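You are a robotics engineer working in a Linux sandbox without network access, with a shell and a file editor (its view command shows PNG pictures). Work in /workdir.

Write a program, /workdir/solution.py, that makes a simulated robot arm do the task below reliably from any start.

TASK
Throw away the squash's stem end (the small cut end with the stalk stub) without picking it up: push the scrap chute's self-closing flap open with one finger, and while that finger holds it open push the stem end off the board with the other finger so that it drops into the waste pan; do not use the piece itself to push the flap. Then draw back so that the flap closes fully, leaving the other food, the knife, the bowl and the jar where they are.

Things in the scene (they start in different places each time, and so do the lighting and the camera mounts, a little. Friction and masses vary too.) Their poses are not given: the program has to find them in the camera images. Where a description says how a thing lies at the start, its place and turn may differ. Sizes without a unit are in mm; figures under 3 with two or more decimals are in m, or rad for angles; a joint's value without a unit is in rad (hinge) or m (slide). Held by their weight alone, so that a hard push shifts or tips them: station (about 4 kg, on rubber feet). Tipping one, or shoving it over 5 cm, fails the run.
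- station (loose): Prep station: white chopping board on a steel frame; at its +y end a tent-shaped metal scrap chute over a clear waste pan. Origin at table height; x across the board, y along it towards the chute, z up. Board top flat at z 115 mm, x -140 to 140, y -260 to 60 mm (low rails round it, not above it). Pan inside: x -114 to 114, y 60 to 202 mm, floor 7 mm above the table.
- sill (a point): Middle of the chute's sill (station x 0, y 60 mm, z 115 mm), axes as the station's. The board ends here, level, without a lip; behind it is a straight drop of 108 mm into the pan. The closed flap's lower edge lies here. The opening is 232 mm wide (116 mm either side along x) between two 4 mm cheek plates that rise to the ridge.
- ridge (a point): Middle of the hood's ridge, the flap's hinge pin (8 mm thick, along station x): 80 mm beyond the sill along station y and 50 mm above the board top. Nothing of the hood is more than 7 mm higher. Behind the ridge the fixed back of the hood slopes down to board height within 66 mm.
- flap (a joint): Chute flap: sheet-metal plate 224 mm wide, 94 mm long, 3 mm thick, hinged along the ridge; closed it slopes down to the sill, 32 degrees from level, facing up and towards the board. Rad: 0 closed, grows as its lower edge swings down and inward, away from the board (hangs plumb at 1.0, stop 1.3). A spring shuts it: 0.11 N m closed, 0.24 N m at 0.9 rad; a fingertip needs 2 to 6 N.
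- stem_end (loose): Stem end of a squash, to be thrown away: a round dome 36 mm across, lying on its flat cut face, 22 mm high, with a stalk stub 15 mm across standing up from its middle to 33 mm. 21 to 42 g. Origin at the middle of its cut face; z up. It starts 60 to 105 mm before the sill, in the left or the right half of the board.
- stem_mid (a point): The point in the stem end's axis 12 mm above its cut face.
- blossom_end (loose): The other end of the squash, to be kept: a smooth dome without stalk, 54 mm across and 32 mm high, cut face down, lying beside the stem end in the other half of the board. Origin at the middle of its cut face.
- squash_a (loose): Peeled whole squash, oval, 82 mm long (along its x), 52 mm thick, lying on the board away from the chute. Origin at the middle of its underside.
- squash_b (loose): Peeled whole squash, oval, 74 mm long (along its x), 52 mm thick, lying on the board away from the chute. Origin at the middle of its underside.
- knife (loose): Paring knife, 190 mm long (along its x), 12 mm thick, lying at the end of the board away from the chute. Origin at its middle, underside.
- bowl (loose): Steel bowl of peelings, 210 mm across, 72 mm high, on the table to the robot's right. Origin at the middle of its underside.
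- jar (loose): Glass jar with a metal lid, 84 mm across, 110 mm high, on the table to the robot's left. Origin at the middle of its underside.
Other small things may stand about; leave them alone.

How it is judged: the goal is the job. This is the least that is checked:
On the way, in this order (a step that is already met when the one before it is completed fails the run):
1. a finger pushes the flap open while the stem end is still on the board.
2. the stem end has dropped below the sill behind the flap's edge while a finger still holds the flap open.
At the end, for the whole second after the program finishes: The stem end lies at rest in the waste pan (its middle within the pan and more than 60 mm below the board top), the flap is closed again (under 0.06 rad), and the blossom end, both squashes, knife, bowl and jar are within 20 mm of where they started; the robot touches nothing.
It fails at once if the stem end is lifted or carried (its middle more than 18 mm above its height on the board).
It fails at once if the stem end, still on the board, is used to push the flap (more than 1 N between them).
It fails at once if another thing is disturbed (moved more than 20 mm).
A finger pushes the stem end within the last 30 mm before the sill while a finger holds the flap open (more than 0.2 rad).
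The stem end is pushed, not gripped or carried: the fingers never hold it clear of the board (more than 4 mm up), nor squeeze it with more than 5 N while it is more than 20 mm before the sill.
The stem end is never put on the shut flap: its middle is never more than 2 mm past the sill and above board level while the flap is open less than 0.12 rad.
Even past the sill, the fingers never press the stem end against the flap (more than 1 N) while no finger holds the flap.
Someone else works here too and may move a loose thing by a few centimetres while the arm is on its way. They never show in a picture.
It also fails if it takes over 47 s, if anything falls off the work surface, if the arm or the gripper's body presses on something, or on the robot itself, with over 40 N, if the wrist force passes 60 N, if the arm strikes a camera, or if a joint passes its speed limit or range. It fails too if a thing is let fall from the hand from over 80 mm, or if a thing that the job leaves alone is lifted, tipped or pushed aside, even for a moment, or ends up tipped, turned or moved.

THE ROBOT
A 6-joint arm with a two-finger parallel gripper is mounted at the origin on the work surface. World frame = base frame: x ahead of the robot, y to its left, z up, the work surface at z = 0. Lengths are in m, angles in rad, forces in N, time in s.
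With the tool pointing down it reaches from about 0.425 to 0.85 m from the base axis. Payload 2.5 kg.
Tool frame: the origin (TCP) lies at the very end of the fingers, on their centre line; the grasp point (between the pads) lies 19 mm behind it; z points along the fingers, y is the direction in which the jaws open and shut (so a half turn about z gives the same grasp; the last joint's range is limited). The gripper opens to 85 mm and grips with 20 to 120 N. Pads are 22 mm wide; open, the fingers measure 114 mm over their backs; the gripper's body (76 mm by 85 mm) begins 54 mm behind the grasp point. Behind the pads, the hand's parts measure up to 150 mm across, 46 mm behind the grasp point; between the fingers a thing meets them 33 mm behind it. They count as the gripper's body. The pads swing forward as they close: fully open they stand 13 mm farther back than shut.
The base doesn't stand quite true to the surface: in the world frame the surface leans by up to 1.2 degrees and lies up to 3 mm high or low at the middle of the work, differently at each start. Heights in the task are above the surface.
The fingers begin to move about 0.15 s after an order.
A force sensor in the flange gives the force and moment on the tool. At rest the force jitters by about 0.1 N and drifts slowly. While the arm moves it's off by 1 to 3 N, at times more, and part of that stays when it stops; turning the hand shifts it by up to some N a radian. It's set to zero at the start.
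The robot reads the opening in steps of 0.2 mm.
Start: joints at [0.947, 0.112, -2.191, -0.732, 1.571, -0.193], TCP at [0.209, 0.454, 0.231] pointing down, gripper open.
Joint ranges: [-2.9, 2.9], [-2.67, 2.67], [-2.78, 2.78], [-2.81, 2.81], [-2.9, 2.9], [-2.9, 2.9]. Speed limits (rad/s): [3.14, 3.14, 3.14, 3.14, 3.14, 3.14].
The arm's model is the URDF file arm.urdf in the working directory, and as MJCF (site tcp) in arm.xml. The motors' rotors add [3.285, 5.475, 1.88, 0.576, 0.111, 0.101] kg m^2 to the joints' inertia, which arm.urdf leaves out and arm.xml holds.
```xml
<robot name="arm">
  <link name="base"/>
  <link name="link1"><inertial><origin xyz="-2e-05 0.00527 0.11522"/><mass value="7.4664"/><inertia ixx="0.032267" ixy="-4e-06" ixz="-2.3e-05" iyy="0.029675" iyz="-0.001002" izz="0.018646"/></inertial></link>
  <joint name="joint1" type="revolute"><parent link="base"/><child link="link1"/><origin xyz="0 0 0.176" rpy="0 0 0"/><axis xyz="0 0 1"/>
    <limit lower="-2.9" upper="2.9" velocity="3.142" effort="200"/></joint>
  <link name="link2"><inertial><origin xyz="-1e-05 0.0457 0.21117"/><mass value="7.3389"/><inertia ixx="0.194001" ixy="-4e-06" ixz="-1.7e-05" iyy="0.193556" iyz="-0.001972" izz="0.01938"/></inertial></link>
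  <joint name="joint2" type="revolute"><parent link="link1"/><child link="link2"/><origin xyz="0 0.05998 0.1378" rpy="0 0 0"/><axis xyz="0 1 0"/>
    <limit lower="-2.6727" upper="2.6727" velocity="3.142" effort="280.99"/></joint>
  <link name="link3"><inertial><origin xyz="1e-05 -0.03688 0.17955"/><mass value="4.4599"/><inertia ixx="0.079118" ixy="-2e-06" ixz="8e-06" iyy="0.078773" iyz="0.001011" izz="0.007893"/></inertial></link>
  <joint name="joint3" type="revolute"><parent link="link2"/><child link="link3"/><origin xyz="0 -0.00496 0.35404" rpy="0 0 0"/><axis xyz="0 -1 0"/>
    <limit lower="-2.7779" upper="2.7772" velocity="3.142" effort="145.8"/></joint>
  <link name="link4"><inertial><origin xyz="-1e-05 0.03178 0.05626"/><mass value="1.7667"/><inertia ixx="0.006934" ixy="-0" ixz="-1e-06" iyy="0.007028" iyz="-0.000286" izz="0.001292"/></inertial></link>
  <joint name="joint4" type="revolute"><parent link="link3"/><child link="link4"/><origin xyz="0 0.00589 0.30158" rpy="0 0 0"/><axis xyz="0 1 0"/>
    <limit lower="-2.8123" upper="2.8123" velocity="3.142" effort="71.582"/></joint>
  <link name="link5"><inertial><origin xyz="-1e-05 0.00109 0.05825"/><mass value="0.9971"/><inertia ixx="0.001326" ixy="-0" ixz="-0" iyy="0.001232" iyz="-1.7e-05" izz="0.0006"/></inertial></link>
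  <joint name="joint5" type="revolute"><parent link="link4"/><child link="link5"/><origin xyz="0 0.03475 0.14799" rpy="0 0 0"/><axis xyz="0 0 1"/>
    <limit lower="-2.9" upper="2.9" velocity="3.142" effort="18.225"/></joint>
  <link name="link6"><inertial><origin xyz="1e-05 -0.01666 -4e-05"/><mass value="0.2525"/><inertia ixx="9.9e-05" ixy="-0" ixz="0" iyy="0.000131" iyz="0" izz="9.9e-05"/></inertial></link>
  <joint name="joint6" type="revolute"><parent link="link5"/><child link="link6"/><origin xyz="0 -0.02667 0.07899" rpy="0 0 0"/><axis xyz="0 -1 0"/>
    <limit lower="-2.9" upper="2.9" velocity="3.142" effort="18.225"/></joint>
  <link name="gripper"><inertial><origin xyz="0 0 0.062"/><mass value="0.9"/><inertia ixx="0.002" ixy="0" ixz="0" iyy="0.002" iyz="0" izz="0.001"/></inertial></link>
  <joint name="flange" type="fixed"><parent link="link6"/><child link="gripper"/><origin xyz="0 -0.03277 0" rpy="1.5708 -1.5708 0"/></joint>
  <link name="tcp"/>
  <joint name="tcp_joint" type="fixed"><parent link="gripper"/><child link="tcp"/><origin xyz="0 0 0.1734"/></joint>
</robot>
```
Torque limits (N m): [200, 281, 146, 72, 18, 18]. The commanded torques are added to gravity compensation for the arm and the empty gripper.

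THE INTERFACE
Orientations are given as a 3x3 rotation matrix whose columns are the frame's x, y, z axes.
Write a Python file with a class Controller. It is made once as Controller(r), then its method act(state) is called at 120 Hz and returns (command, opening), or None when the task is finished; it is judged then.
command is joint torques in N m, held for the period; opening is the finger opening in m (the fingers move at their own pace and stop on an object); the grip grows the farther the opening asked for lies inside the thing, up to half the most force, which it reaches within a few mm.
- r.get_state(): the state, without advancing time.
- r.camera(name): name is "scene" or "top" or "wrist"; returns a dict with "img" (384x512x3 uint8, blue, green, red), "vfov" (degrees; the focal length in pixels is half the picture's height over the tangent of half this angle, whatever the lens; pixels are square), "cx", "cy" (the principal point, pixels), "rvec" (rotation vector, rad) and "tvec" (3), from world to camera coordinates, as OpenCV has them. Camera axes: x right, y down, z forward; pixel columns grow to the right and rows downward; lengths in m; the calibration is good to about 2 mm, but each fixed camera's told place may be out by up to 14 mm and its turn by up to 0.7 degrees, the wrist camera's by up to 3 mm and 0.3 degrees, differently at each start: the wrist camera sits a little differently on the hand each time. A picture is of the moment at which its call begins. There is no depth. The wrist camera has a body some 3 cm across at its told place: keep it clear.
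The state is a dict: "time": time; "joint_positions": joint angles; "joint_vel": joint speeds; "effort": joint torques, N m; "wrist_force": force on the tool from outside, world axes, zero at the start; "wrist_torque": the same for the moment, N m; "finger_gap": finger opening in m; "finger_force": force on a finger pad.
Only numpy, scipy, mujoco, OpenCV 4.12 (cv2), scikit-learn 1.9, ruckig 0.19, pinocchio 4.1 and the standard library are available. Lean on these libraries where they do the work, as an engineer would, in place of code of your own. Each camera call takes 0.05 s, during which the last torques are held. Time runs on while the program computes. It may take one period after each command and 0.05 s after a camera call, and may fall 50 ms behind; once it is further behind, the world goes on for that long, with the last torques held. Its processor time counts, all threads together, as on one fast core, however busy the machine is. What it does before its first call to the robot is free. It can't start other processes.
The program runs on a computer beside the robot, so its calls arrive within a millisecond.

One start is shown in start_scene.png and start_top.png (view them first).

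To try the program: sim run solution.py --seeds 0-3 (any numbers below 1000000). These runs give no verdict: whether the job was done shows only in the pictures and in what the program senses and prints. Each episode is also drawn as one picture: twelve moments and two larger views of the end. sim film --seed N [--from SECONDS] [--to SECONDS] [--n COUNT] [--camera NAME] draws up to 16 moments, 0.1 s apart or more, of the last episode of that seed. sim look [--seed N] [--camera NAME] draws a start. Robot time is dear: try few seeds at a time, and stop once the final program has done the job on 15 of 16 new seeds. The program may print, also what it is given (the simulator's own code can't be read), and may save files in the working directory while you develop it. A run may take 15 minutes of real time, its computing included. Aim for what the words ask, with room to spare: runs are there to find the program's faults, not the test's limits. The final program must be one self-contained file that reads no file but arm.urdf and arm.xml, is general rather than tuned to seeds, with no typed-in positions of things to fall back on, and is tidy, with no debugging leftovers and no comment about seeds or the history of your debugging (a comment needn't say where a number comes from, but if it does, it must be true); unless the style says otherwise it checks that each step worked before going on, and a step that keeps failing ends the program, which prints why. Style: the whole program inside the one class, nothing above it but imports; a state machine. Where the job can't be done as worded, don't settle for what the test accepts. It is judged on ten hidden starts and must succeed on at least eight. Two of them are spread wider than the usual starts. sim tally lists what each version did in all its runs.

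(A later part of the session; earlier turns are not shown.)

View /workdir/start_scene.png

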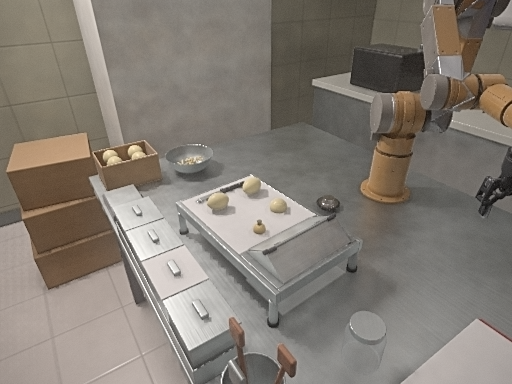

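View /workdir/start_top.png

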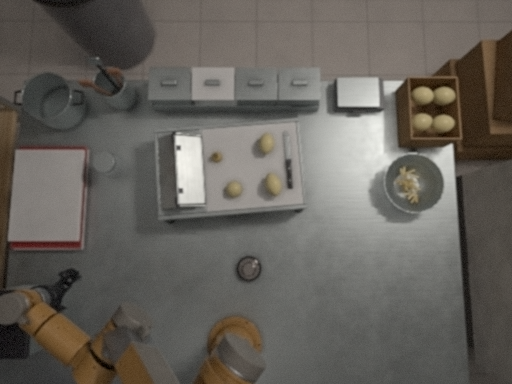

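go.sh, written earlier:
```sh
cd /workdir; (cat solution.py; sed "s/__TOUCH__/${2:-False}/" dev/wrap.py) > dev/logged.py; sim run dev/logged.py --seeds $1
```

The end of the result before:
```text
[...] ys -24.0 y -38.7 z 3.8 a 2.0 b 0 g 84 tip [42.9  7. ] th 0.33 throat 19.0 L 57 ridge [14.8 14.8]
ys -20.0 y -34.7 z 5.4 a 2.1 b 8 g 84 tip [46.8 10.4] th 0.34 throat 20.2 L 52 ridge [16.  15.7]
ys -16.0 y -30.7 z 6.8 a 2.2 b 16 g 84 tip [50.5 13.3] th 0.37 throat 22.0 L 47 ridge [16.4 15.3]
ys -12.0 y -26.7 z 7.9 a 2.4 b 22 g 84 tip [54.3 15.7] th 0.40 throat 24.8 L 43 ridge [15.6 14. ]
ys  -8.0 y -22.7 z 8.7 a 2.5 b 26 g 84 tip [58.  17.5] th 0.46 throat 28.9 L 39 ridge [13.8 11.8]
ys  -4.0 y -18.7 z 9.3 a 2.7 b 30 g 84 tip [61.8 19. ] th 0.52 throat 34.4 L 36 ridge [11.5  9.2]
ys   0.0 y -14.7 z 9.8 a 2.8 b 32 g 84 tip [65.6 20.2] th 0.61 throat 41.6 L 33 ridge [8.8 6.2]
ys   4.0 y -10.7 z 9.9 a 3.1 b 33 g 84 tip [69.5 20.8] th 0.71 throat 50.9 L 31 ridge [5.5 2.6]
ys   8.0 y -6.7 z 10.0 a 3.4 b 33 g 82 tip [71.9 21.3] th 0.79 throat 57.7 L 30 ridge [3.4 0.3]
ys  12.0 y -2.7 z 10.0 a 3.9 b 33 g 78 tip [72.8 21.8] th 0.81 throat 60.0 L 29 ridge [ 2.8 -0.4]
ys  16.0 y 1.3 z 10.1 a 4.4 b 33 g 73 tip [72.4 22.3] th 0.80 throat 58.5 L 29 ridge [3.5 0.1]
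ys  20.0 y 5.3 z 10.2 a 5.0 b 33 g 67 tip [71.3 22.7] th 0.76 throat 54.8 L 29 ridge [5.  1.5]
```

```bash
cd /workdir; python - <<'E'
s=open('dev/geo2.py').read(); exec(s[:s.index("print('straight')")])
for psi,a,b in ((37,8,14),(37,7,18),(39,8,14),(39,7,18)):
    print(psi,end=' '); ev(psi,4.5+(psi-37)*.65,3.5,a,b,84)
K=np.array([(-24,4,2,0,84),(0,4,7,15,84),(5.5,4,8,16,82.6),(19,4,10.5,16,66.2)]); P=PchipInterpolator(K[:,0],K)
for y in (-24,-18,-12,-6,0,2,4,5.5,8,11,15,19): ev(37,*P(y))
E
```

```text
37 ys   4.5 y -9.9 z 7.2 a 8.0 b 14 g 84 tip [69.  22.7] th 0.68 throat 47.9 L 29 ridge [5.1 1.2]
37 ys   4.5 y -9.9 z 7.8 a 7.0 b 18 g 84 tip [69.  22.4] th 0.68 throat 48.2 L 30 ridge [5.5 1.6]
39 ys   5.8 y -8.2 z 7.2 a 8.0 b 14 g 84 tip [69.  22.7] th 0.68 throat 48.0 L 29 ridge [5.5 1.7]
39 ys   5.8 y -8.2 z 7.8 a 7.0 b 18 g 84 tip [69.  22.4] th 0.68 throat 48.2 L 30 ridge [6.  2.2]
ys -24.0 y -38.4 z 4.3 a 2.0 b 0 g 84 tip [41.7  7.5] th 0.31 throat 17.4 L 57 ridge [16.5 16.5]
ys -18.0 y -32.4 z 5.5 a 3.3 b 5 g 84 tip [47.5 11.9] th 0.34 throat 19.7 L 50 ridge [16.1 15.4]
ys -12.0 y -26.4 z 6.5 a 4.6 b 10 g 84 tip [53.3 15.7] th 0.38 throat 23.3 L 43 ridge [14.8 12.9]
ys  -6.0 y -20.4 z 7.3 a 5.8 b 13 g 84 tip [59.  19.1] th 0.46 throat 28.8 L 37 ridge [12.3  9.4]
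ys   0.0 y -14.4 z 7.8 a 7.0 b 15 g 84 tip [64.7 21.8] th 0.56 throat 37.5 L 32 ridge [8.9 5.2]
ys   2.0 y -12.4 z 7.9 a 7.4 b 16 g 84 tip [66.4 22.6] th 0.60 throat 40.8 L 31 ridge [7.7 3.8]
ys   4.0 y -10.4 z 8.1 a 7.7 b 16 g 83 tip [67.8 23.3] th 0.64 throat 43.9 L 29 ridge [6.8 2.8]
ys   5.5 y -8.9 z 8.1 a 8.0 b 16 g 83 tip [68.8 23.7] th 0.66 throat 46.2 L 29 ridge [6.1 2.2]
ys   8.0 y -6.4 z 8.2 a 8.5 b 16 g 81 tip [70.1 24.3] th 0.70 throat 49.5 L 28 ridge [5.2 1.5]
ys  11.0 y -3.4 z 8.2 a 9.0 b 16 g 78 tip [70.8 24.8] th 0.72 throat 51.2 L 27 ridge [4.8 1.4]
ys  15.0 y 0.6 z 8.3 a 9.8 b 16 g 73 tip [70.4 25.1] th 0.70 throat 49.7 L 27 ridge [5.6 2.2]
ys  19.0 y 4.6 z 8.4 a 10.5 b 16 g 66 tip [68.8 24.9] th 0.65 throat 44.9 L 27 ridge [7.4 3.9]
```

```bash
cd /workdir; cp solution.py dev/v1.py; PYTHONPATH=dev python - <<'E'
from ed import edit
s=open('solution.py').read()
def between(a,b): i=s.index(a); return s[i:s.index(b,i)]
edit('solution.py',
(between('    The open jaws straddle','\n        FIND ->'),'''    The open jaws straddle the stem end and advance at a slant to the sill. The front finger
    opens the flap and stays on it while the rear finger pushes the piece over the sill. The
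    slant, and a backward tilt of the hand, keep the knuckle clear of the ridge, so that the
    flap can be held wide enough for the piece to fall past its lower edge.
'''),
(between('    A "stance" is','    """\n\n    PERIOD'),'''    A "stance" is (x, y, z, heading, lean, roll, gap): the inner tip of the rear finger, the
    turn of the pushing direction from +y, the hand's backward lean, its roll about the
    pushing direction, and the finger opening.
'''),
("    LANE = 0.080  # the sweep stays this close to the middle of the opening\n","    LANE = 0.085  # piece and fingers enter the opening this close to its middle\n"),
("    BUMP_FORCE = 22.0\n","""    BUMP_FORCE = 22.0
    FLAP_FORCE = 0.5  # pad force that shows a finger is holding the flap
    MAX_ELBOW = 2.70
    NEAR_REACH = 0.425
"""),
("    SKIM = 0.004\n","    SKIM = 0.0045\n"),
(between('    # Stances (y, z, lean, gap)','    # Camera views'),'''    SLANT = 0.66
    # Rows (y, z, lean, roll, gap), from the flap just open to wide open with the piece gone
    SWEEP_PATH = np.array([[-0.0380, 0.0048, 0.035, 0.00, 0.0840],
                           [-0.0135, 0.0084, 0.110, 0.30, 0.0840],
                           [-0.0075, 0.0087, 0.130, 0.32, 0.0813],
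                           [0.0040, 0.0089, 0.175, 0.32, 0.0683]])
'''),
("        self.free_force = None\n",""),
("self.stem = self.obstacles = self.nudge_path = self.stance = None","self.stem = self.obstacles = self.route = self.stance = None"),
("        self.hand_points = np.vstack(self.hand_parts)\n","        self.hand_points = np.vstack(self.hand_parts)\n        self.hood = self.make_hood()\n"),
(between('        direct = self.sweep_room','        yield from self.travel(*self.tool_pose(self.stance))'),'''        if self.faults > self.MAX_FAULTS:
            return self.fail("too many failed attempts")
        room, self.route = self.choose_sweep(self.stem)
        direct = room >= self.CLEARANCE
        if not direct:
            self.route = yield from self.choose_nudge()
            if self.route is None or self.nudges >= self.MAX_NUDGES:
                return self.fail("found no clear way to bring the stem end before the opening")
        self.stance = self.raised(self.route[0])
'''),
('''        if direct:
            return "STRADDLE"
        self.nudge_path[:, :2] += shift
''','''        if direct:
            self.route = self.sweep_route(self.stem, self.stance[3])
            return "STRADDLE"
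        self.route[:, :2] += shift
'''),
("start, end = self.nudge_path","start, end = self.route"),
("self.slide([self.straddle_stance(self.stem)], 0.06)","self.slide(self.route[:1], 0.06)"),
(between('        if not (yield from self.slide(self.sweep_stances(self.stance[0])[:1]','    # ---------------------------------------------------------------- planning'),
'''        if not (yield from self.slide(self.route[1:2], 0.04)):
            return self.retry("the hand met something on its way to the flap", "WITHDRAW")
        view = yield from self.picture("wrist")
        if self.now["finger_force"] < self.FLAP_FORCE:
            return self.retry("the front finger does not feel the flap", "WITHDRAW")
        expected = self.before_pad(self.stance)
        seen = self.fit_stem(view, expected)
        if seen is None or np.linalg.norm(seen - expected) > 0.009:
            return self.retry("the stem end has slipped off the pushing finger", "WITHDRAW")
        self.stem = seen
        return "SWEEP"

    def sweep(self):
        """Pushes the piece over the sill while the front finger opens the flap wide."""
        if not (yield from self.slide(self.route[2:], 0.03)):
            return self.retry("the hand met something in the chute", "WITHDRAW")
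        yield from self.wait(0.8)
        if self.now["finger_force"] < self.FLAP_FORCE:
            return self.retry("the front finger has lost the flap", "WITHDRAW")
        self.swept = True
        return "WITHDRAW"

    def withdraw(self):
        """Backs up and out, letting the flap shut against the finger."""
        out = self.raised(self.stance)
        out[:2] -= 0.004 * self.direction(out[3])
        out[1] = min(out[1], self.SWEEP_PATH[0, 0])
        yield from self.slide([out], 0.045, guarded=False)
        self.opening = self.OPEN
        return "VERIFY"

    def verify(self):
        """Checks from the overview that the piece is gone and the flap is shut."""
        yield from self.travel(*self.overview.pose)
        view = yield from self.picture("wrist")
        swept, self.swept = self.swept, False
        self.stem, self.obstacles = self.find_pieces(view)
        if self.flap_likeness(view) < 0.8:
            return self.fail("the flap has not shut; something may be caught in it")
        if self.stem is not None:
            return self.retry("the stem end is still on the board", "PLAN") if swept else "PLAN"
        if not swept:
            return self.retry("lost sight of the stem end", "SURVEY")
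        print("The stem end went down the chute and the flap is shut.")
        return "DONE"

'''),
("        self.faults = self.nudges = 0\n","        self.faults = self.nudges = 0\n        self.swept = False\n"),
(between('    def sweep_stances','    def room'),'''    def before_pad(self, stance):
        """Where a piece lies while the rear finger pushes it."""
        return stance[:2] + self.DOME_RADIUS * self.direction(stance[3])

    def stance_behind(self, place, heading, distance):
        """The stance for pushing a piece; near the base the hand rolls outwards to reach it."""
        tip = np.r_[place - distance * self.direction(heading), self.SKIM]
        stance = np.r_[tip, heading, 0, 0, self.OPEN]
        shortfall = self.NEAR_REACH - np.linalg.norm(self.tool_pose(stance)[0][:2])
        roll = np.clip(shortfall / 0.2, 0, 0.25) * np.cos(heading)
        return stance + [0, 0, 0.011 * abs(roll), 0, 0, roll, 0]

    def sweep_route(self, stem, heading):
        """Stances along the line through the piece: behind it, then those of SWEEP_PATH."""
        start = self.stance_behind(stem, heading, self.STANDOFF)
        route = np.array([start] + [[0, y, z, heading, lean, -np.sign(heading) * roll, gap]
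                                    for y, z, lean, roll, gap in self.SWEEP_PATH])
        route[0, 1] = route[:2, 1].min()
        route[:, 0] = stem[0] - np.tan(heading) * (route[:, 1] - stem[1])
        return route

    def reachable(self, stance):
        return abs(self.inverse(*self.tool_pose(stance))[2]) < self.MAX_ELBOW

'''),
(between('    def sweep_room','    def push_room'),'''    def choose_sweep(self, stem):
        """Of the sweeps slanting left and right, the one with more room: (room, route)."""
        options = []
        for heading in (-self.SLANT, self.SLANT):
            route = self.sweep_route(stem, heading)
            front_x = route[-1, 0] + route[-1, 6] * self.direction(heading)[0]
            off_middle = max(abs(front_x), abs(self.before_pad(route[1])[0]))
            room = self.LANE - off_middle + self.CLEARANCE
            if room >= self.CLEARANCE:
                room = min(room, self.push_room(route[0], route[1], self.obstacles),
                           self.room(route[2], self.obstacles))
            if room >= self.CLEARANCE and not all(map(self.reachable, route[[0, -1]])):
                room = 0
            options.append((room, route))
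        return max(options, key=lambda option: option[0])

'''),
("stances = np.linspace(start, end, 3)","stances = np.linspace(start, end, 2 + int(np.linalg.norm(end[:2] - start[:2]) / 0.025))"),
(between('    def hood_spheres','    # ------------------------------------------------------------------ shapes'),'''    def choose_nudge(self):
        """The short straight push with the most room, both for itself and for the sweep."""
        spheres = np.vstack([self.obstacles, self.hood])
        best, best_score = None, -np.inf
        for heading in np.radians(np.arange(-120, 121, 10)):
            start = self.stance_behind(self.stem, heading, self.STANDOFF)
            if self.room(start, spheres) < 0.002 or not self.reachable(start):
                continue
            for length in np.arange(0.02, 0.111, 0.015):
                goal = self.stem + length * self.direction(heading)
                spare = self.choose_sweep(goal)[0] - self.CLEARANCE
                if spare < 0.004:
                    continue
                end = self.stance_behind(goal, heading, self.DOME_RADIUS)
                room = self.push_room(start, end, spheres)
                score = (min(room, 0.015) + 0.5 * min(spare, 0.012)
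                         - 0.03 * length - 0.001 * abs(heading))
                if room > 0.002 and score > best_score and self.reachable(end):
                    best, best_score = np.array([start, end]), score
                yield
                if spare > 0.012:
                    break
        return best

'''),
('''    def make_hand_parts''','''    def make_hood(self):
        """The shut flap and the cheek plates, as small spheres."""
        across = np.linspace(-self.CHEEK_X, self.CHEEK_X, 25)
        return np.array([[x, *(share * self.RIDGE[1:]), 0.003]
                         for x in across for share in np.linspace(0, 1, 7)])

    def make_hand_parts'''),
('''    # -------------------------------------------------------- finding the food
''','''    def flap_likeness(self, view):
        """Correlation of the flap's lower edge with how it looked, shut, in the survey."""
        strip = self.grid((-0.10, -0.008), (0.10, 0.016), 0, 0.0005)
        before, after = (self.sample(v.shade, self.project(v, strip))
                         for v in (self.overview.view, view))
        return cv2.matchTemplate(before, after[2:-2, 2:-2], cv2.TM_CCOEFF_NORMED).max()

    # -------------------------------------------------------- finding the food
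'''),
("def hand_turn(heading, lean):","def hand_turn(heading, lean, roll=0.0):"),
('''Rotation.from_euler("xz", [lean, heading]).as_matrix()''','''Rotation.from_euler("yxz", [roll, lean, heading]).as_matrix()'''),
('''        heading, lean, gap = stance[3:]
        rot = self.hand_turn(heading, lean)''','''        heading, lean, roll, gap = stance[3:]
        rot = self.hand_turn(heading, lean, roll)'''),
("finger_lead))[5])","finger_lead))[6])"),("finger_lead = 0.18","finger_lead = 0.17"),
("side = 1 if -1.25 < heading < 1.9 else -1\n        return","return"),
("* [side, -side, -1]","* [1, -1, -1]"),
('''"""The tool's axes; of the two equal grips, the one nearer the middle of the last joint."""''','''"""The tool's axes in the sill's frame."""'''),
)
edit('dev/wrap.py',("np.array([s.sx,-.11,.06,0,.09,.084])","np.array([s.sx,-.11,.06,0,.09,0,.084])"),("[1,1,.1,1,1,1]","[1,1,.1,1,1,1,1]"),("[0,0,.004/120,0,0,0]","[0,0,.004/120,0,0,0,0]"),
("    def verify(s):","    def flap_likeness(s,v):\n        m=super().flap_likeness(v); print('like %.3f'%m,end=' '); return m\n    def sweep(s):\n        h=s.stance[3]; d=s.stem-s.before_pad(s.stance); print('off(side,along) %.1f %.1f'%(1e3*d@s.direction(h-np.sign(h)*np.pi/2),1e3*d@s.direction(h)),'h',h,end=' '); return (yield from super().sweep())\n    def verify(s):"),
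("; print(n)\n","""; print(n)
            print('pad',' '.join('%.1f'%l['finger_force'] for l in [l for l in s.log if l['state']=='SWEEP' and l['stance'][1]>-.016][:120:3]),'maxq',np.abs([l['joint_positions'] for l in s.log]).max(0).round(2))
"""))
edit('dev/show.py',("57.3,57.3,1e3","57.3,57.3,57.3,1e3"))
E
cat > dev/mc.py <<'E'
import sys; sys.path.insert(0,'dev')
from show import *
for n,px,yaw,side in (('47898',.55,0,1),('47898',.44,-.3,1),('57469',.47,.25,-1),('57469',.55,-.3,-1)):
    D,c=load(n); c.obstacles=D['obst']; c.sill_pos=np.array([px,.05,.115]); c.sill_rot=Rotation.from_euler('z',yaw).as_matrix()
    for v in c.SURVEY_VIEWS: c.q_ref=c.inverse(*c.viewing_pose(*v)); print(c.q_ref.round(2))
    print(n,px,yaw); T=0;Q=0
    for y in np.arange(-.025,-.156,-.015):
        row=''
        for x in side*np.arange(0,.131,.013):
            c.stem=np.array([x,y]); room,r=c.choose_sweep(c.stem)
            if room>=c.CLEARANCE: row+='     %s'%('L' if r[0,3]>0 else 'R')
            else:
                t=time.process_time(); r=run(c.choose_nudge()); T=max(T,time.process_time()-t); row+='    --' if r is None else '%6d'%np.degrees(r[0,3]).round()
            if r is not None: Q=np.maximum(Q,abs(c.inverse(*c.tool_pose(r[0]))))
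        print('%4d'%(y*1e3),row)
    print(T,Q)
E
python dev/mc.py; sh dev/go.sh 12-13
```

```text
[-0.25 -0.31 -2.26 -0.67  1.51 -1.36]
[-0.62  0.04 -1.83 -0.16  1.95 -0.35]
[-0.29  0.03 -1.69 -0.15  1.57 -0.29]
47898 0.55 0
 -25      L     L     L     L     L     L     L    90    90    90   120
 -40      L     L     L     L     L     L     L     L    90    90    90
 -55   -120     L     L     L     L     L     L     L     L    90    90
 -70    -50  -120     L     L     L     L     L     L     L     L    70
 -84    -50   -50     L     L     L     L     L     L     L     L     L
-100    -50   -50   -50     L     L     L     L     L     L     L     L
-114    -50   -50   -40   -40     L     L     L     L     L     L     L
-130    -50   -50   -40   -20   -30     L     L     L     L     L     L
-145    -40   -30   -40   -30   -50   -60     L     L     L     L     L
0.17380860699999978 [0.3147 0.7651 2.1839 1.1605 1.5708 2.2138]
[-0.19 -0.79 -2.41 -0.3   1.41 -1.01]
[-0.87 -0.54 -2.25 -0.03  1.96 -0.29]
[-0.37 -0.4  -2.03 -0.06  1.57 -0.07]
47898 0.44 -0.3
 -25    -90     R   -90     L     L     L     L    90    90    90   120
 -40   -110  -100   -90   -90     L     L     L     L    90    90    90
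 -55   -110  -120   -80   -80   -70     L     L     L     L    90    90
 -70     --   -80   -90   -70   -70   -60     L     L     L     L    70
 -84    -60   -70   -70   -60   -60   -50   -50     L     L     L     L
-100    -60   -60   -60   -60   -50   -50   -40     L     L     L     L
-114    -60   -60   -50   -50   -50   -40   -40     0     L     L     L
-130    -60   -50   -50   -50   -50   -40   -40   -50    10     L     L
-145    -50   -50   -50   -40   -50   -60   -70   -70   -70    10     L
0.21829606400000046 [0.43   0.5479 2.5861 1.4213 1.5798 2.1372]
[-0.39 -0.53 -2.37 -0.56  1.62 -1.74]
[-0.64  0.02 -1.77  0.01  1.9  -0.63]
[-0.32 -0.12 -1.84 -0.15  1.57 -0.57]
57469 0.47 0.25
 -25      R     R     R     R     R     R     R   -90   -90    --    --
 -40      R     R     R     R     R     R     R     R   -90   -70    --
 -55    120     R     R     R     R     R     R     R     R   -80    --
 -70     50    60     R     R     R     R     R     R     R     R   -70
 -84     60    60    60     R     R     R     R     R     R     R     R
-100     60    50    50     R     R     R     R     R     R     R     R
-114     50    50    40    40     R     R     R     R     R     R     R
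-130     50    50    40    30     0     R     R     R     R     R     R
-145     40    40    30    20    40    50     R     R     R     R     R
0.16571698399999946 [0.5058 0.4924 2.6934 1.5142 1.6177 2.5808]
[-0.13 -0.35 -2.25 -0.57  1.39 -0.96]
[-0.67 -0.2  -2.12 -0.33  1.97 -0.08]
[-0.29 -0.06 -1.79 -0.15  1.57  0.01]
57469 0.55 -0.3
 -25      R     R     R     R     R     R     R   -90   -90   -90  -120
 -40      R     R     R     R     R     R     R     R   -90   -90   -90
 -55    120     R     R     R     R     R     R     R     R   -90   -90
 -70     50    60     R     R     R     R     R     R     R     R   -70
 -84     60    60    60     R     R     R     R     R     R     R     R
-100     60    50    50     R     R     R     R     R     R     R     R
-114     50    50    40    40     R     R     R     R     R     R     R
-130     50    50    40    30     0     R     R     R     R     R     R
-145     40    40    30    20    40    50     R     R     R     R     R
0.1732083770000017 [0.3758 0.5725 2.6007 1.4263 1.6275 2.2922]
seed 12: ran (23.82 s, 0.07 s of it while the program computed)
  peaks (forces smoothed over 0.04 s; joint_speed as a share of its limit): {'wrist_N': 25.34, 'joint_speed': 0.5}
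  printed:
    0.0 FIND None; 1.5 SURVEY None; SURVEY: the board's edges do not agree between the pictures; going to SURVEY.
    SURVEY: the board's edges do not agree between the pictures; going to SURVEY.
      fit 0.00045 [92, 69, 42] [0.5896 0.1328 0.1153] [-0.0036 -0.0081 -0.1857] [-0.0003  0.004  -0.0014 -0.0015  0.0004  0.0029  0.0197]
    14.2 PLAN [ 0.0943 -0.1688]; 15.5 STRADDLE [ 0.0925 -0.1707]; 16.7 OPEN_FLAP [ 0.0925 -0.1707]; OPEN_FLAP: the hand met something on its way to the flap; going to WITHDRAW.
    19.6 WITHDRAW [ 0.0925 -0.1707]; 21.2 VERIFY [ 0.0925 -0.1707]; like 0.998 Stopped in VERIFY: lost sight of the stem end.
    22.5 FAILED None; dev/data/run_72200.pkl
    pad  maxq [0.95 0.71 2.2  1.05 1.97 1.08]
seed 13: ran (19.26 s, 0.13 s of it while the program computed)
  peaks (forces smoothed over 0.04 s; joint_speed as a share of its limit): {'wrist_N': 10.1, 'joint_speed': 0.53}
  printed:
    0.0 FIND None; 1.6 SURVEY None;   fit 0.0004 [144, 105, 115] [0.5067 0.1161 0.1148] [-0.0025  0.0141 -0.2203] [-0.0044 -0.0014 -0.0003 -0.0056  0.0056  0.0081 -0.0119]
    5.7 PLAN [ 0.1154 -0.1055]; PLAN: the stem end has moved; going to PLAN.
    7.8 STRADDLE [ 0.1114 -0.1035]; 9.0 OPEN_FLAP [ 0.1114 -0.1035]; off(side,along) -3.3 2.3 h 0.66 11.9 SWEEP [ 0.0455 -0.024 ]; 14.5 WITHDRAW [ 0.0455 -0.024 ]; 16.3 VERIFY [ 0.0455 -0.024 ]; like 0.969 The stem end went down the chute and the flap is shut.
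    17.9 DONE None; dev/data/run_45767.pkl
    pad 2.5 2.6 2.7 2.8 2.9 2.9 3.0 3.0 3.1 3.1 3.2 3.2 3.3 3.0 3.3 3.3 3.3 3.3 3.4 3.3 3.3 3.3 3.3 3.3 3.3 3.3 3.3 3.3 3.3 3.3 3.3 3.3 3.3 3.3 3.3 3.3 3.3 3.3 3.3 3.3 maxq [0.95 0.69 2.4  1.7  1.97 0.86]
seed 12 drawn, picture: /workdir/pics/film_8_12.png
seed 13 drawn, picture: /workdir/pics/film_8_13.png
2 run
```

```bash
cd /workdir; cat > dev/edges.py <<'E'
import sys; sys.path.insert(0,'dev')
from show import *
w=[]
for n in sys.argv[1:]:
    D,c=load(n)
    for v in D['pics'][1:7]:
        if not hasattr(v,'edges'): continue
        im=cv2.resize(v.img,None,fx=1.3,fy=1.3)
        for e in v.edges: cv2.circle(im,(int(e[0]*1.3),int(e[1]*1.3)),1,(0,0,255),-1)
        w.append(im)
cv2.imwrite('pics/a.png',np.vstack([np.hstack(w[i:i+3]) for i in range(0,len(w),3)]))
E
python dev/edges.py 72200 45767
```

View /workdir/pics/a.png

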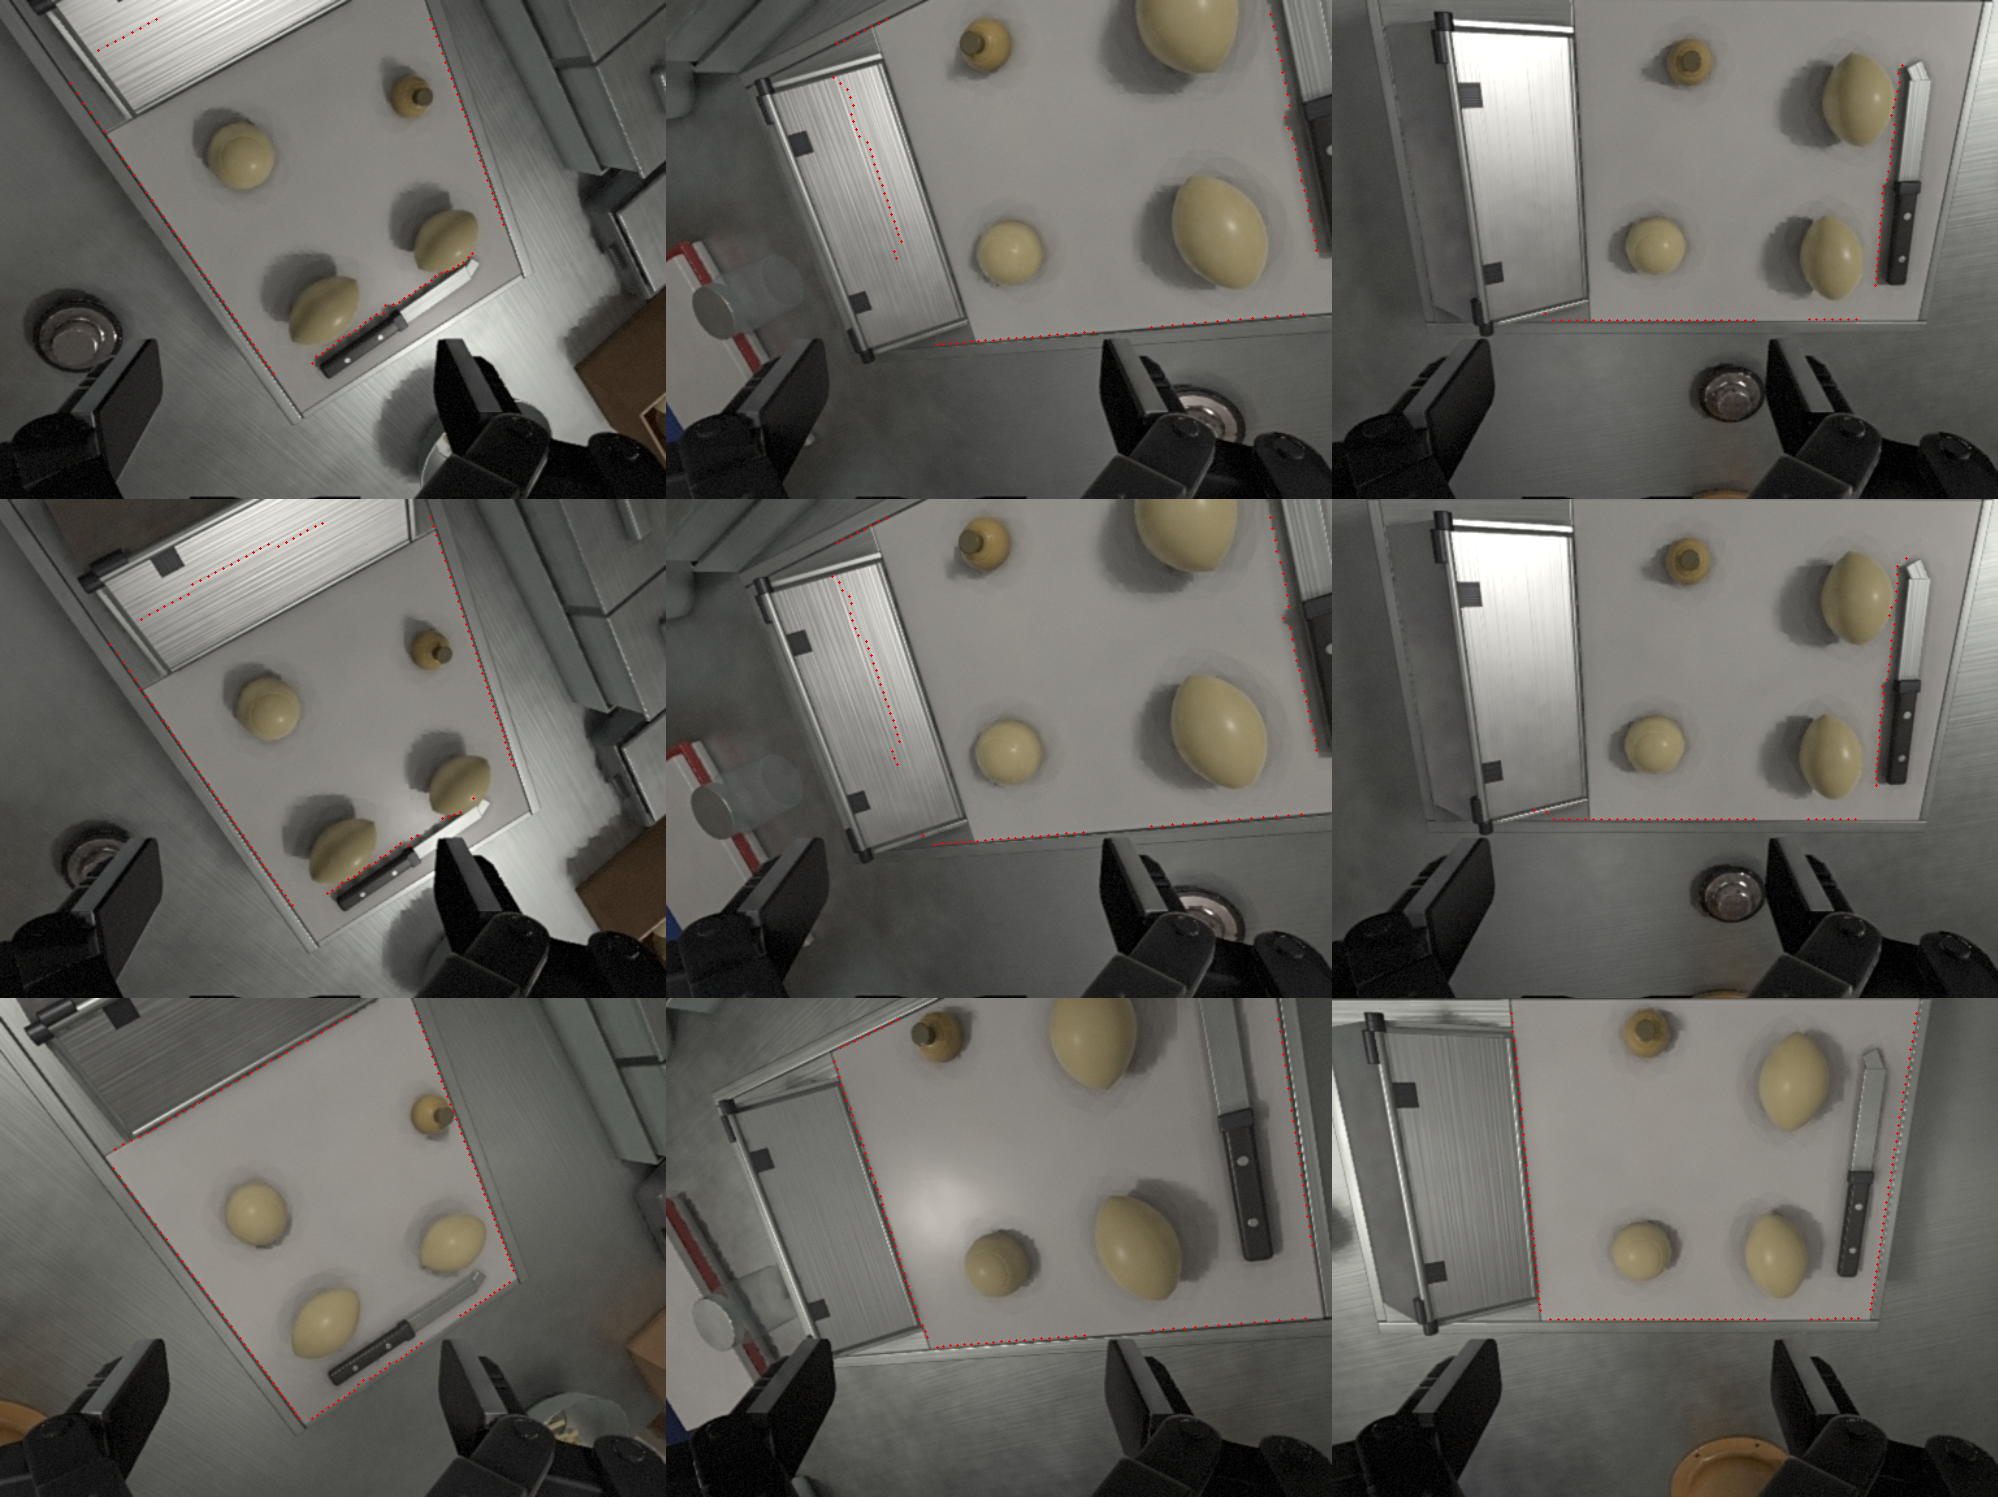

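```bash
cd /workdir; PYTHONPATH=dev python - <<'E'
from ed import edit
s=open('solution.py').read()
def between(a,b): i=s.index(a); return s[i:s.index(b,i)]
edit('solution.py',
("self.match_board(view, middle, 0.048, yaws)","self.match_board(view, middle, yaws, 0.004)"),
(between('        self.views = []\n        for viewpoint','        self.overview = Simple'),'''        self.views = []
        for viewpoint in self.SURVEY_VIEWS:
            pose = self.viewing_pose(*viewpoint)
            yield from self.travel(*pose)
            view = yield from self.picture("wrist")
            self.views.append(view)
        if not (yield from self.measure_board()):
            return self.retry("the board's edges do not agree between the pictures", "SURVEY")
'''),
("(0.0, 0.0, 0.42))","(0.0, 0.0, 0.48))"),("[-0.17, 0, 0.985]","[-0.20, 0, 0.98]"),
("            img=img, rot=rot, pos=","            img=img, tool_pos=tool_pos, tool_rot=tool_rot,\n            rot=rot, pos="),
("pixels = self.project_world(view, part @ tool_rot.T + tool_pos)","pixels = self.project_world(view, part @ tool_rot.T + tool_pos, self.lens)"),
('''    def project_world(self, view, points):
        pos, rot = self.camera_pose(view, self.lens)''','''    def project_world(self, view, points, lens):
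        pos, rot = self.camera_pose(view, lens)'''),
("(1 + self.lens[6] * radius2)","(1 + lens[6] * radius2)"),
("points @ self.sill_rot.T + self.sill_pos)","points @ self.sill_rot.T + self.sill_pos, self.lens)"),
("self.project_world(view, points))","self.project_world(view, points, self.lens))"),
(between('    def match_board','    def flap_likeness'),'''    def match_board(self, view, middle, yaws, step):
        """Searches near a middle for a board-sized outline, even inside and darker outside."""
        reach = 0.052
        size = np.array([2 * self.BOARD_HALF_WIDTH, self.BOARD_LENGTH])
        width, length = np.round(size / step).astype(int)
        local = self.grid(-size / 2 - reach, size / 2 + reach + step / 2, 0, step)
        middle = np.r_[middle, self.BOARD_HEIGHT]
        shade = cv2.GaussianBlur(view.shade, (0, 0), 0.6)
        visible = cv2.erode(view.visible, self.disc(8))

        def left_edge(image, valid, rows):
            rise = np.diff(image, axis=1, prepend=image[:, :1]) * valid
            rough = np.roll(cv2.blur(np.minimum(abs(rise), 0.06), (4, 1), anchor=(0, 0)), -3, 1)
            edge = cv2.dilate(np.clip(rise, 0, 0.06) - rough, np.ones((1, 2)))
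            return cv2.blur(edge, (1, rows), anchor=(0, 0))[:-rows]

        def both_edges(image, valid, rows, apart):
            right = left_edge(image[:, ::-1], valid[:, ::-1], rows)[:, ::-1]
            return left_edge(image, valid, rows)[:, :-apart] + right[:, apart:]

        found = []
        for yaw in yaws:
            rot = Rotation.from_euler("z", yaw).as_matrix()
            pixels = self.project_world(view, local @ rot.T + middle, self.lens)
            valid = cv2.erode(self.sample(visible, pixels), self.disc(2))
            flat = self.sample(shade, pixels)
            score = (both_edges(flat, valid, length, width)
                     + both_edges(flat.T, valid.T, width, length).T)
            _, peak, _, cell = cv2.minMaxLoc(score)
            shift = rot[:2, :2] @ (step * np.array(cell) - reach)
            found.append(SimpleNamespace(score=peak, middle=middle[:2] + shift, yaw=yaw))
            yield
        return max(found, key=lambda match: match.score)

    def measure_board(self):
        """Fits the board to the survey's views, starting from each in turn until all agree."""
        rough_pose = self.sill_pos, self.sill_rot
        middle = (self.sill_pos - self.sill_rot[:, 1] * self.BOARD_LENGTH / 2)[:2]
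        yaws = np.arctan2(*self.sill_rot[1::-1, 0]) + np.radians(np.arange(-6, 6.1, 0.75))
        for first in range(len(self.views)):
            views = self.views[first:] + self.views[:first]
            self.lens = np.zeros(7)
            self.place_board((yield from self.match_board(views[0], middle, yaws, 0.002)))
            for count, view in enumerate(views, 1):
                for reach in (12, 4):
                    view.edges = self.board_edges(view, reach)
                    view.pad_edges = self.pad_edges(view, reach + 4)
                    self.fit_board(views[:count])
                    yield
            good = np.vstack([view.edges[abs(self.edge_misses(view, view.edges)) < 0.0015]
                              for view in views])
            per_side = np.unique(good[:, 3], return_counts=True)[1]
            if len(per_side) == 4 and per_side.min() >= 30 and (good[:, 3] == 0).sum() >= 70:
                return True
        self.sill_pos, self.sill_rot = rough_pose
        return False

    def scan_edge(self, view, pixels, beyond, reach, visible):
        """Pixels near a predicted line where, going towards `beyond`, the picture first darkens."""
        along = np.gradient(pixels, axis=0)
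        along /= np.linalg.norm(along, axis=1, keepdims=True)
        normal = along[:, ::-1] * [1, -1]
        normal *= np.sign((normal * (beyond - pixels)).sum(1, keepdims=True))
        offsets = np.arange(-reach - 2, reach + 2.1, 0.25)
        scan = pixels[:, None] + offsets[:, None] * normal[:, None]
        strip = scan + np.arange(-3, 4)[:, None, None, None] * along[:, None]
        shade = map_coordinates(view.shade, [strip[..., 1], strip[..., 0]], order=1).mean(0)
        drops = -4 * gaussian_filter1d(shade, 2.5, order=1)
        found = []
        for i in np.flatnonzero(self.sample(visible, scan).all(1)):
            drop = drops[i]
            peaks = 1 + np.flatnonzero((drop[1:-1] >= np.maximum(drop[:-2], drop[2:]))
                                       & (drop[1:-1] > max(0.04, 0.35 * drop.max())))
            found.extend(scan[i, peaks[:1]])
        return np.reshape(found, (-1, 2))

    def board_edges(self, view, reach):
        """Rows (column, row, axis, value): pixels on the board's sides, where axis = value."""
        half, length = self.BOARD_HALF_WIDTH, self.BOARD_LENGTH
        visible = cv2.erode(view.visible, self.disc(8), borderValue=0)
        rows = []
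        for axis, value, outward in ((0, -half, -1), (0, half, 1), (1, -length, -1), (1, 0, 1)):
            points = np.linspace([0.01 - half, 0.01 - length, 0], [half - 0.01, -0.01, 0], 40)
            points[:, axis] = value
            beyond = self.project(view, points + 0.001 * outward * np.eye(3)[axis])
            found = self.scan_edge(view, self.project(view, points), beyond, reach, visible)
            rows += [[*pixel, axis, value] for pixel in found]
        return np.reshape(rows, (-1, 4))

    def pad_edges(self, view, reach):
        """(Ends in the world, pixels) of the tip edge and the far edge of each pad's face."""
        edges = []
        for side in (-1, 1):
            tip = np.array([0, side * self.OPEN / 2, -self.setback(self.OPEN)])
            for ends in ([[0.007, 0, 0], [-0.007, 0, 0]],
                         [[-0.011, 0, -0.007], [-0.011, 0, -0.022]]):
                points = (tip + np.linspace(*ends, 6)) @ view.tool_rot.T + view.tool_pos
                inside = points + 0.001 * side * view.tool_rot[:, 1]
                pixels, beyond = self.project_world(view, np.array([points, inside]), self.lens)
                found = self.scan_edge(view, pixels, beyond, reach, np.ones_like(view.visible))
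                edges.append((points[[0, -1]], found))
        return edges

    def edge_misses(self, view, edges, *estimate):
        """How far each edge pixel lies from its side of the board."""
        estimate = estimate or (self.sill_pos, self.sill_rot, self.lens)
        flat = self.unproject(view, edges[:, :2], *estimate)
        return np.where(edges[:, 2], flat[:, 1], flat[:, 0]) - edges[:, 3]

    def fit_board(self, views):
        """Fits the sill's pose and the camera's corrections to the board's and pads' edges."""
        lens_spread = np.array([0.002] * 3 + [0.003] * 3 + [0.05])

        def residuals(x):
            rot, lens, misses = cv2.Rodrigues(x[3:6])[0], x[6:], []
            for view in views:
                misses.append(self.edge_misses(view, view.edges, x[:3], rot, lens) / 0.0007)
                lines = self.project_world(view, np.array([e[0] for e in view.pad_edges]), lens)
                for (a, b), (_, pixels) in zip(lines, view.pad_edges):
                    misses.append((pixels - a) @ [a[1] - b[1], b[0] - a[0]] / np.hypot(*(b - a)))
            miss = np.concatenate(misses)
            softened = np.sign(miss) * np.sqrt(np.log1p(miss ** 2))
            return np.r_[softened, (x[2] - self.BOARD_HEIGHT) / 0.003, x[3:5] / 0.012,
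                         lens / lens_spread]

        start = np.r_[self.sill_pos, cv2.Rodrigues(self.sill_rot)[0].ravel(), self.lens]
        x = least_squares(residuals, start, x_scale="jac", ftol=1e-3, max_nfev=15).x
        self.sill_pos, self.sill_rot, self.lens = x[:3], cv2.Rodrigues(x[3:6])[0], x[6:]

'''),
('''plane."""
        flat = cv2.undistort''','''plane."""
        if not len(pixels):
            return pixels
        flat = cv2.undistort'''),
)
E
cat > dev/t5.py <<'E'
import sys; sys.path.insert(0,'dev')
from show import *
np.set_printoptions(precision=1)
def top(c,v):
    M=[run(c.match_board(v,m,y+np.radians(np.arange(-16,17,2)),.004)) for m,y in c.guesses_from_food(v)]; c.place_board(max(M,key=lambda m:m.score))
touch={'47898':.16,'57469':.94,'42740':1.46,'23005':1.28}
out=[]
for n in sys.argv[1:]:
    D,c=load(n); old=c.sill_pos+c.sill_rot@[D['log'][-1]['stance'][0],-.11,0]; ol=c.lens; c.lens=np.zeros(7)
    for v in D['pics']: v.tool_pos,v.tool_rot=c.forward(v.st['joint_positions'])
    top(c,D['pics'][0]); c.views=D['pics'][1:4]
    mid=(c.sill_pos-c.sill_rot[:,1]*.16)[:2]; yaws=np.arctan2(*c.sill_rot[1::-1,0])+np.radians(np.arange(-6,6.1,.75))
    M=[run(c.match_board(v,mid,yaws,.002)) for v in c.views]
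    t=time.process_time(); ok=run(c.measure_board()); t=time.process_time()-t
    m2=(c.sill_pos-c.sill_rot[:,1]*.16)[:2]
    new=c.sill_pos+c.sill_rot@[D['log'][-1]['stance'][0],-.11,0]
    print(n,ok,round(t,2),'top',(mid-m2)*1e3,[(round(m.score,2),round(np.linalg.norm(m.middle-m2)*1e3)) for m in M],'lens',ol*1e3,c.lens*1e3,'d',(new-old)*1e3,'touch',touch.get(n))
    good=np.vstack([v.edges[abs(c.edge_misses(v,v.edges))<.0015] for v in c.views]); print('  ',np.unique(good[:,3],return_counts=True)[1],end='')
    for v in D['pics'][1:]:
        if v.state in('PLAN','OPEN_FLAP') or any(v is w for w in c.views):
            e=c.board_edges(v,14); m=c.edge_misses(v,e); print(' ',v.state[0],np.array([np.median(m[e[:,3]==k])*1e3 if (e[:,3]==k).sum()>3 else np.nan for k in(-.14,.14,-.32,0)]),end='')
        if v.state=='OPEN_FLAP':
            s=c.fit_stem(v,c.before_pad(v.stance)); print(' along',None if s is None else round(1e3*(s-c.before_pad(v.stance))@c.direction(v.stance[3]),1))
            im=cv2.resize(v.img,None,fx=3,fy=3)
            for part in c.hand_parts[:2]:
                for q in c.project_world(v,part@v.tool_rot.T+v.tool_pos,c.lens): cv2.circle(im,tuple(np.round(q*3+1).astype(int).tolist()),2,(0,255,0),-1)
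            out.append(im[700:1020,250:1150])
out+=[out[0]*0]*(len(out)%2)
cv2.imwrite('pics/a.png',np.vstack([np.hstack(out[i:i+2]) for i in range(0,len(out),2)]))
r=R(); r.c=p[0]
for s in range(30):
    c=Controller(r); top(c,pic(c,r,dict(p[0],img=cv2.imread(f'dev/top/{s}.png')))); print(s,(c.sill_pos[:2]*1e3).round(),round(np.degrees(np.arctan2(*c.sill_rot[1::-1,0]))),end='; ')
E
python dev/t5.py 47898 57469 42740 23005 79505 72200 45767
```

View /workdir/pics/a.png

```text
47898 True 0.2 top [ 9.4 -0.4] [(0.12, 4), (0.11, 4), (0.12, 5)] lens [ 0.1 -0.3 -3.9  1.9 -0.   0.   3. ] [  0.6   0.2  -1.1   4.3  -1.2  -0.8 -14.8] d [ 0.4 -0.  -1.2] touch 0.16
   [ 96 111 109  47]  S [ 0.3 -0.   0.  -0. ]  S [-0.  -0.3  0.   0.4]  S [ 0.   nan  0.  -0.3]  P [ nan -1.   nan  0.2]  O [nan nan nan 0.8] along -0.1
57469 True 0.2 top [-7.2 -3. ] [(0.15, 4), (0.15, 4), (0.16, 3)] lens [ 1.9  2.1 -2.1  4.8  0.4 -4.   7.4] [ 1.5  1.8  0.2  5.2  0.3 -0.5 -7.2] d [ 0.3 -0.  -0.9] touch 0.94
   [101 109 108  45]  S [ 0.3 -0.3 -0.  -0. ]  S [ 0.  -0.5  0.   0.4]  S [ 0.3  nan  0.  -0.3]  P [-1. nan nan nan]  P [nan nan nan 0.7]  O [nan nan nan 0.5] along -0.3
42740 False 0.65 top [0. 0.] [(0.13, 12), (0.1, 15), (0.11, 16)] lens [-0.8 -1.9 -2.6 -0.8 -1.4  0.  -8.5] [  0.5  -0.1  -1.5   2.6  -4.1  -2.8 -15.7] d [-9.6  0.5  2.8] touch 1.46
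   [69]  S [10.  11.5  5.1  1.7]  S [11.6  8.8  2.2 -1.1]  S [12.1  nan  3.9  0.7]  P [nan 8.6 nan 0.8]  P [nan 7.8 nan 0.5]  O [nan nan nan 0.5] along 1.2
23005 True 0.2 top [ 4.  -4.7] [(0.1, 1), (0.09, 4), (0.1, 4)] lens [-0.4  1.8 -3.7  0.  -1.5 -4.9  8.6] [-0.8  2.  -1.1  0.9 -1.5 -2.1 -8.1] d [ 0.2  0.1 -0.8] touch 1.28
   [100 104 108  46]  S [ 0.3 -0.3  0.  -0. ]  S [-0.  -0.5  0.   0.4]  S [ 0.3  nan  0.  -0.3]  P [-0.8  nan  nan  1.1]  P [-3.3  nan  nan  0.5]  O [nan nan nan 0.7] along -0.5
79505 True 0.22 top [ -1.4 -12.7] [(0.09, 2), (0.1, 7), (0.11, 8)] lens [ 2.7  1.8 -0.7  3.7 -2.2  0.2  1.8] [  0.3   1.9   1.1   4.2   2.5   0.4 -12.1] d [-0.   0.  -0.4] touch None
   [105 108 104  43]  S [ 0.1 -0.   0.  -0. ]  S [ 0.3 -0.3  0.   0.4]  S [-0.   nan  0.  -0.3]  P [-1.2  nan  nan -0.2]  O [nan nan nan 0.5] along -0.2
72200 True 0.21 top [-8.9  2.3] [(0.12, 5), (0.1, 3), (0.1, 6)] lens [-0.3  4.  -1.4 -1.5  0.4  2.9 19.7] [ 0.4  2.2  1.5  2.4  2.9 -2.   5.8] d [-11.2 -78.2  -1. ] touch None
   [ 75 103 108  38]  S [ 0.  -0.   0.4 -0.2]  S [-0.3  nan  nan  0.3]  S [ 0. nan  0.  0.]  P [ nan -0.8  nan -0.3]45767 True 0.26 top [15.1  6.5] [(0.13, 1), (0.12, 4), (0.13, 6)] lens [ -4.4  -1.4  -0.3  -5.6   5.6   8.1 -11.9] [ -0.3   1.1   0.9   0.7  -1.8  -0.6 -13.3] d [ 0.1 -0.2 -0.8] touch None
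   [ 84 109 107  47]  S [ 0.  -0.   0.9 -0. ]  S [ 0.  -0.3 -0.2  0.4]  S [ 0.   nan  0.3 -0.3]  P [ nan -1.2  nan -0.3]  P [ nan -1.2  nan -0.4]  O [ nan -1.   nan  0.5] along -1.1
0 [593. 110.] -14; 1 [552. 117.] 14; 2 [556. 126.] 12; 3 [499.  74.] 2; 4 [584. 102.] -9; 5 [543. 159.] -9; 6 [529.  -3.] -3; 7 [521. 166.] -8; 8 [541. 139.] 8; 9 [453.  85.] -12; 10 [525. -69.] -8; 11 [617. -40.] -13; 12 [582.  38.] -11; 13 [511. 100.] -9; 14 [484.  86.] 10; 15 [514.  10.] -11; 16 [585. -12.] -3; 17 [602. -43.] -4; 18 [509.  53.] -10; 19 [546. 247.] -10; 20 [474. -35.] 1; 21 [539.  -5.] -12; 22 [541. -96.] 6; 23 [500.  42.] -11; 24 [468. -25.] 0; 25 [602.   5.] 0; 26 [552. -51.] 7; 27 [ 621. -101.] -4; 28 [482. 125.] -12; 29 [526. -79.] -11;
```

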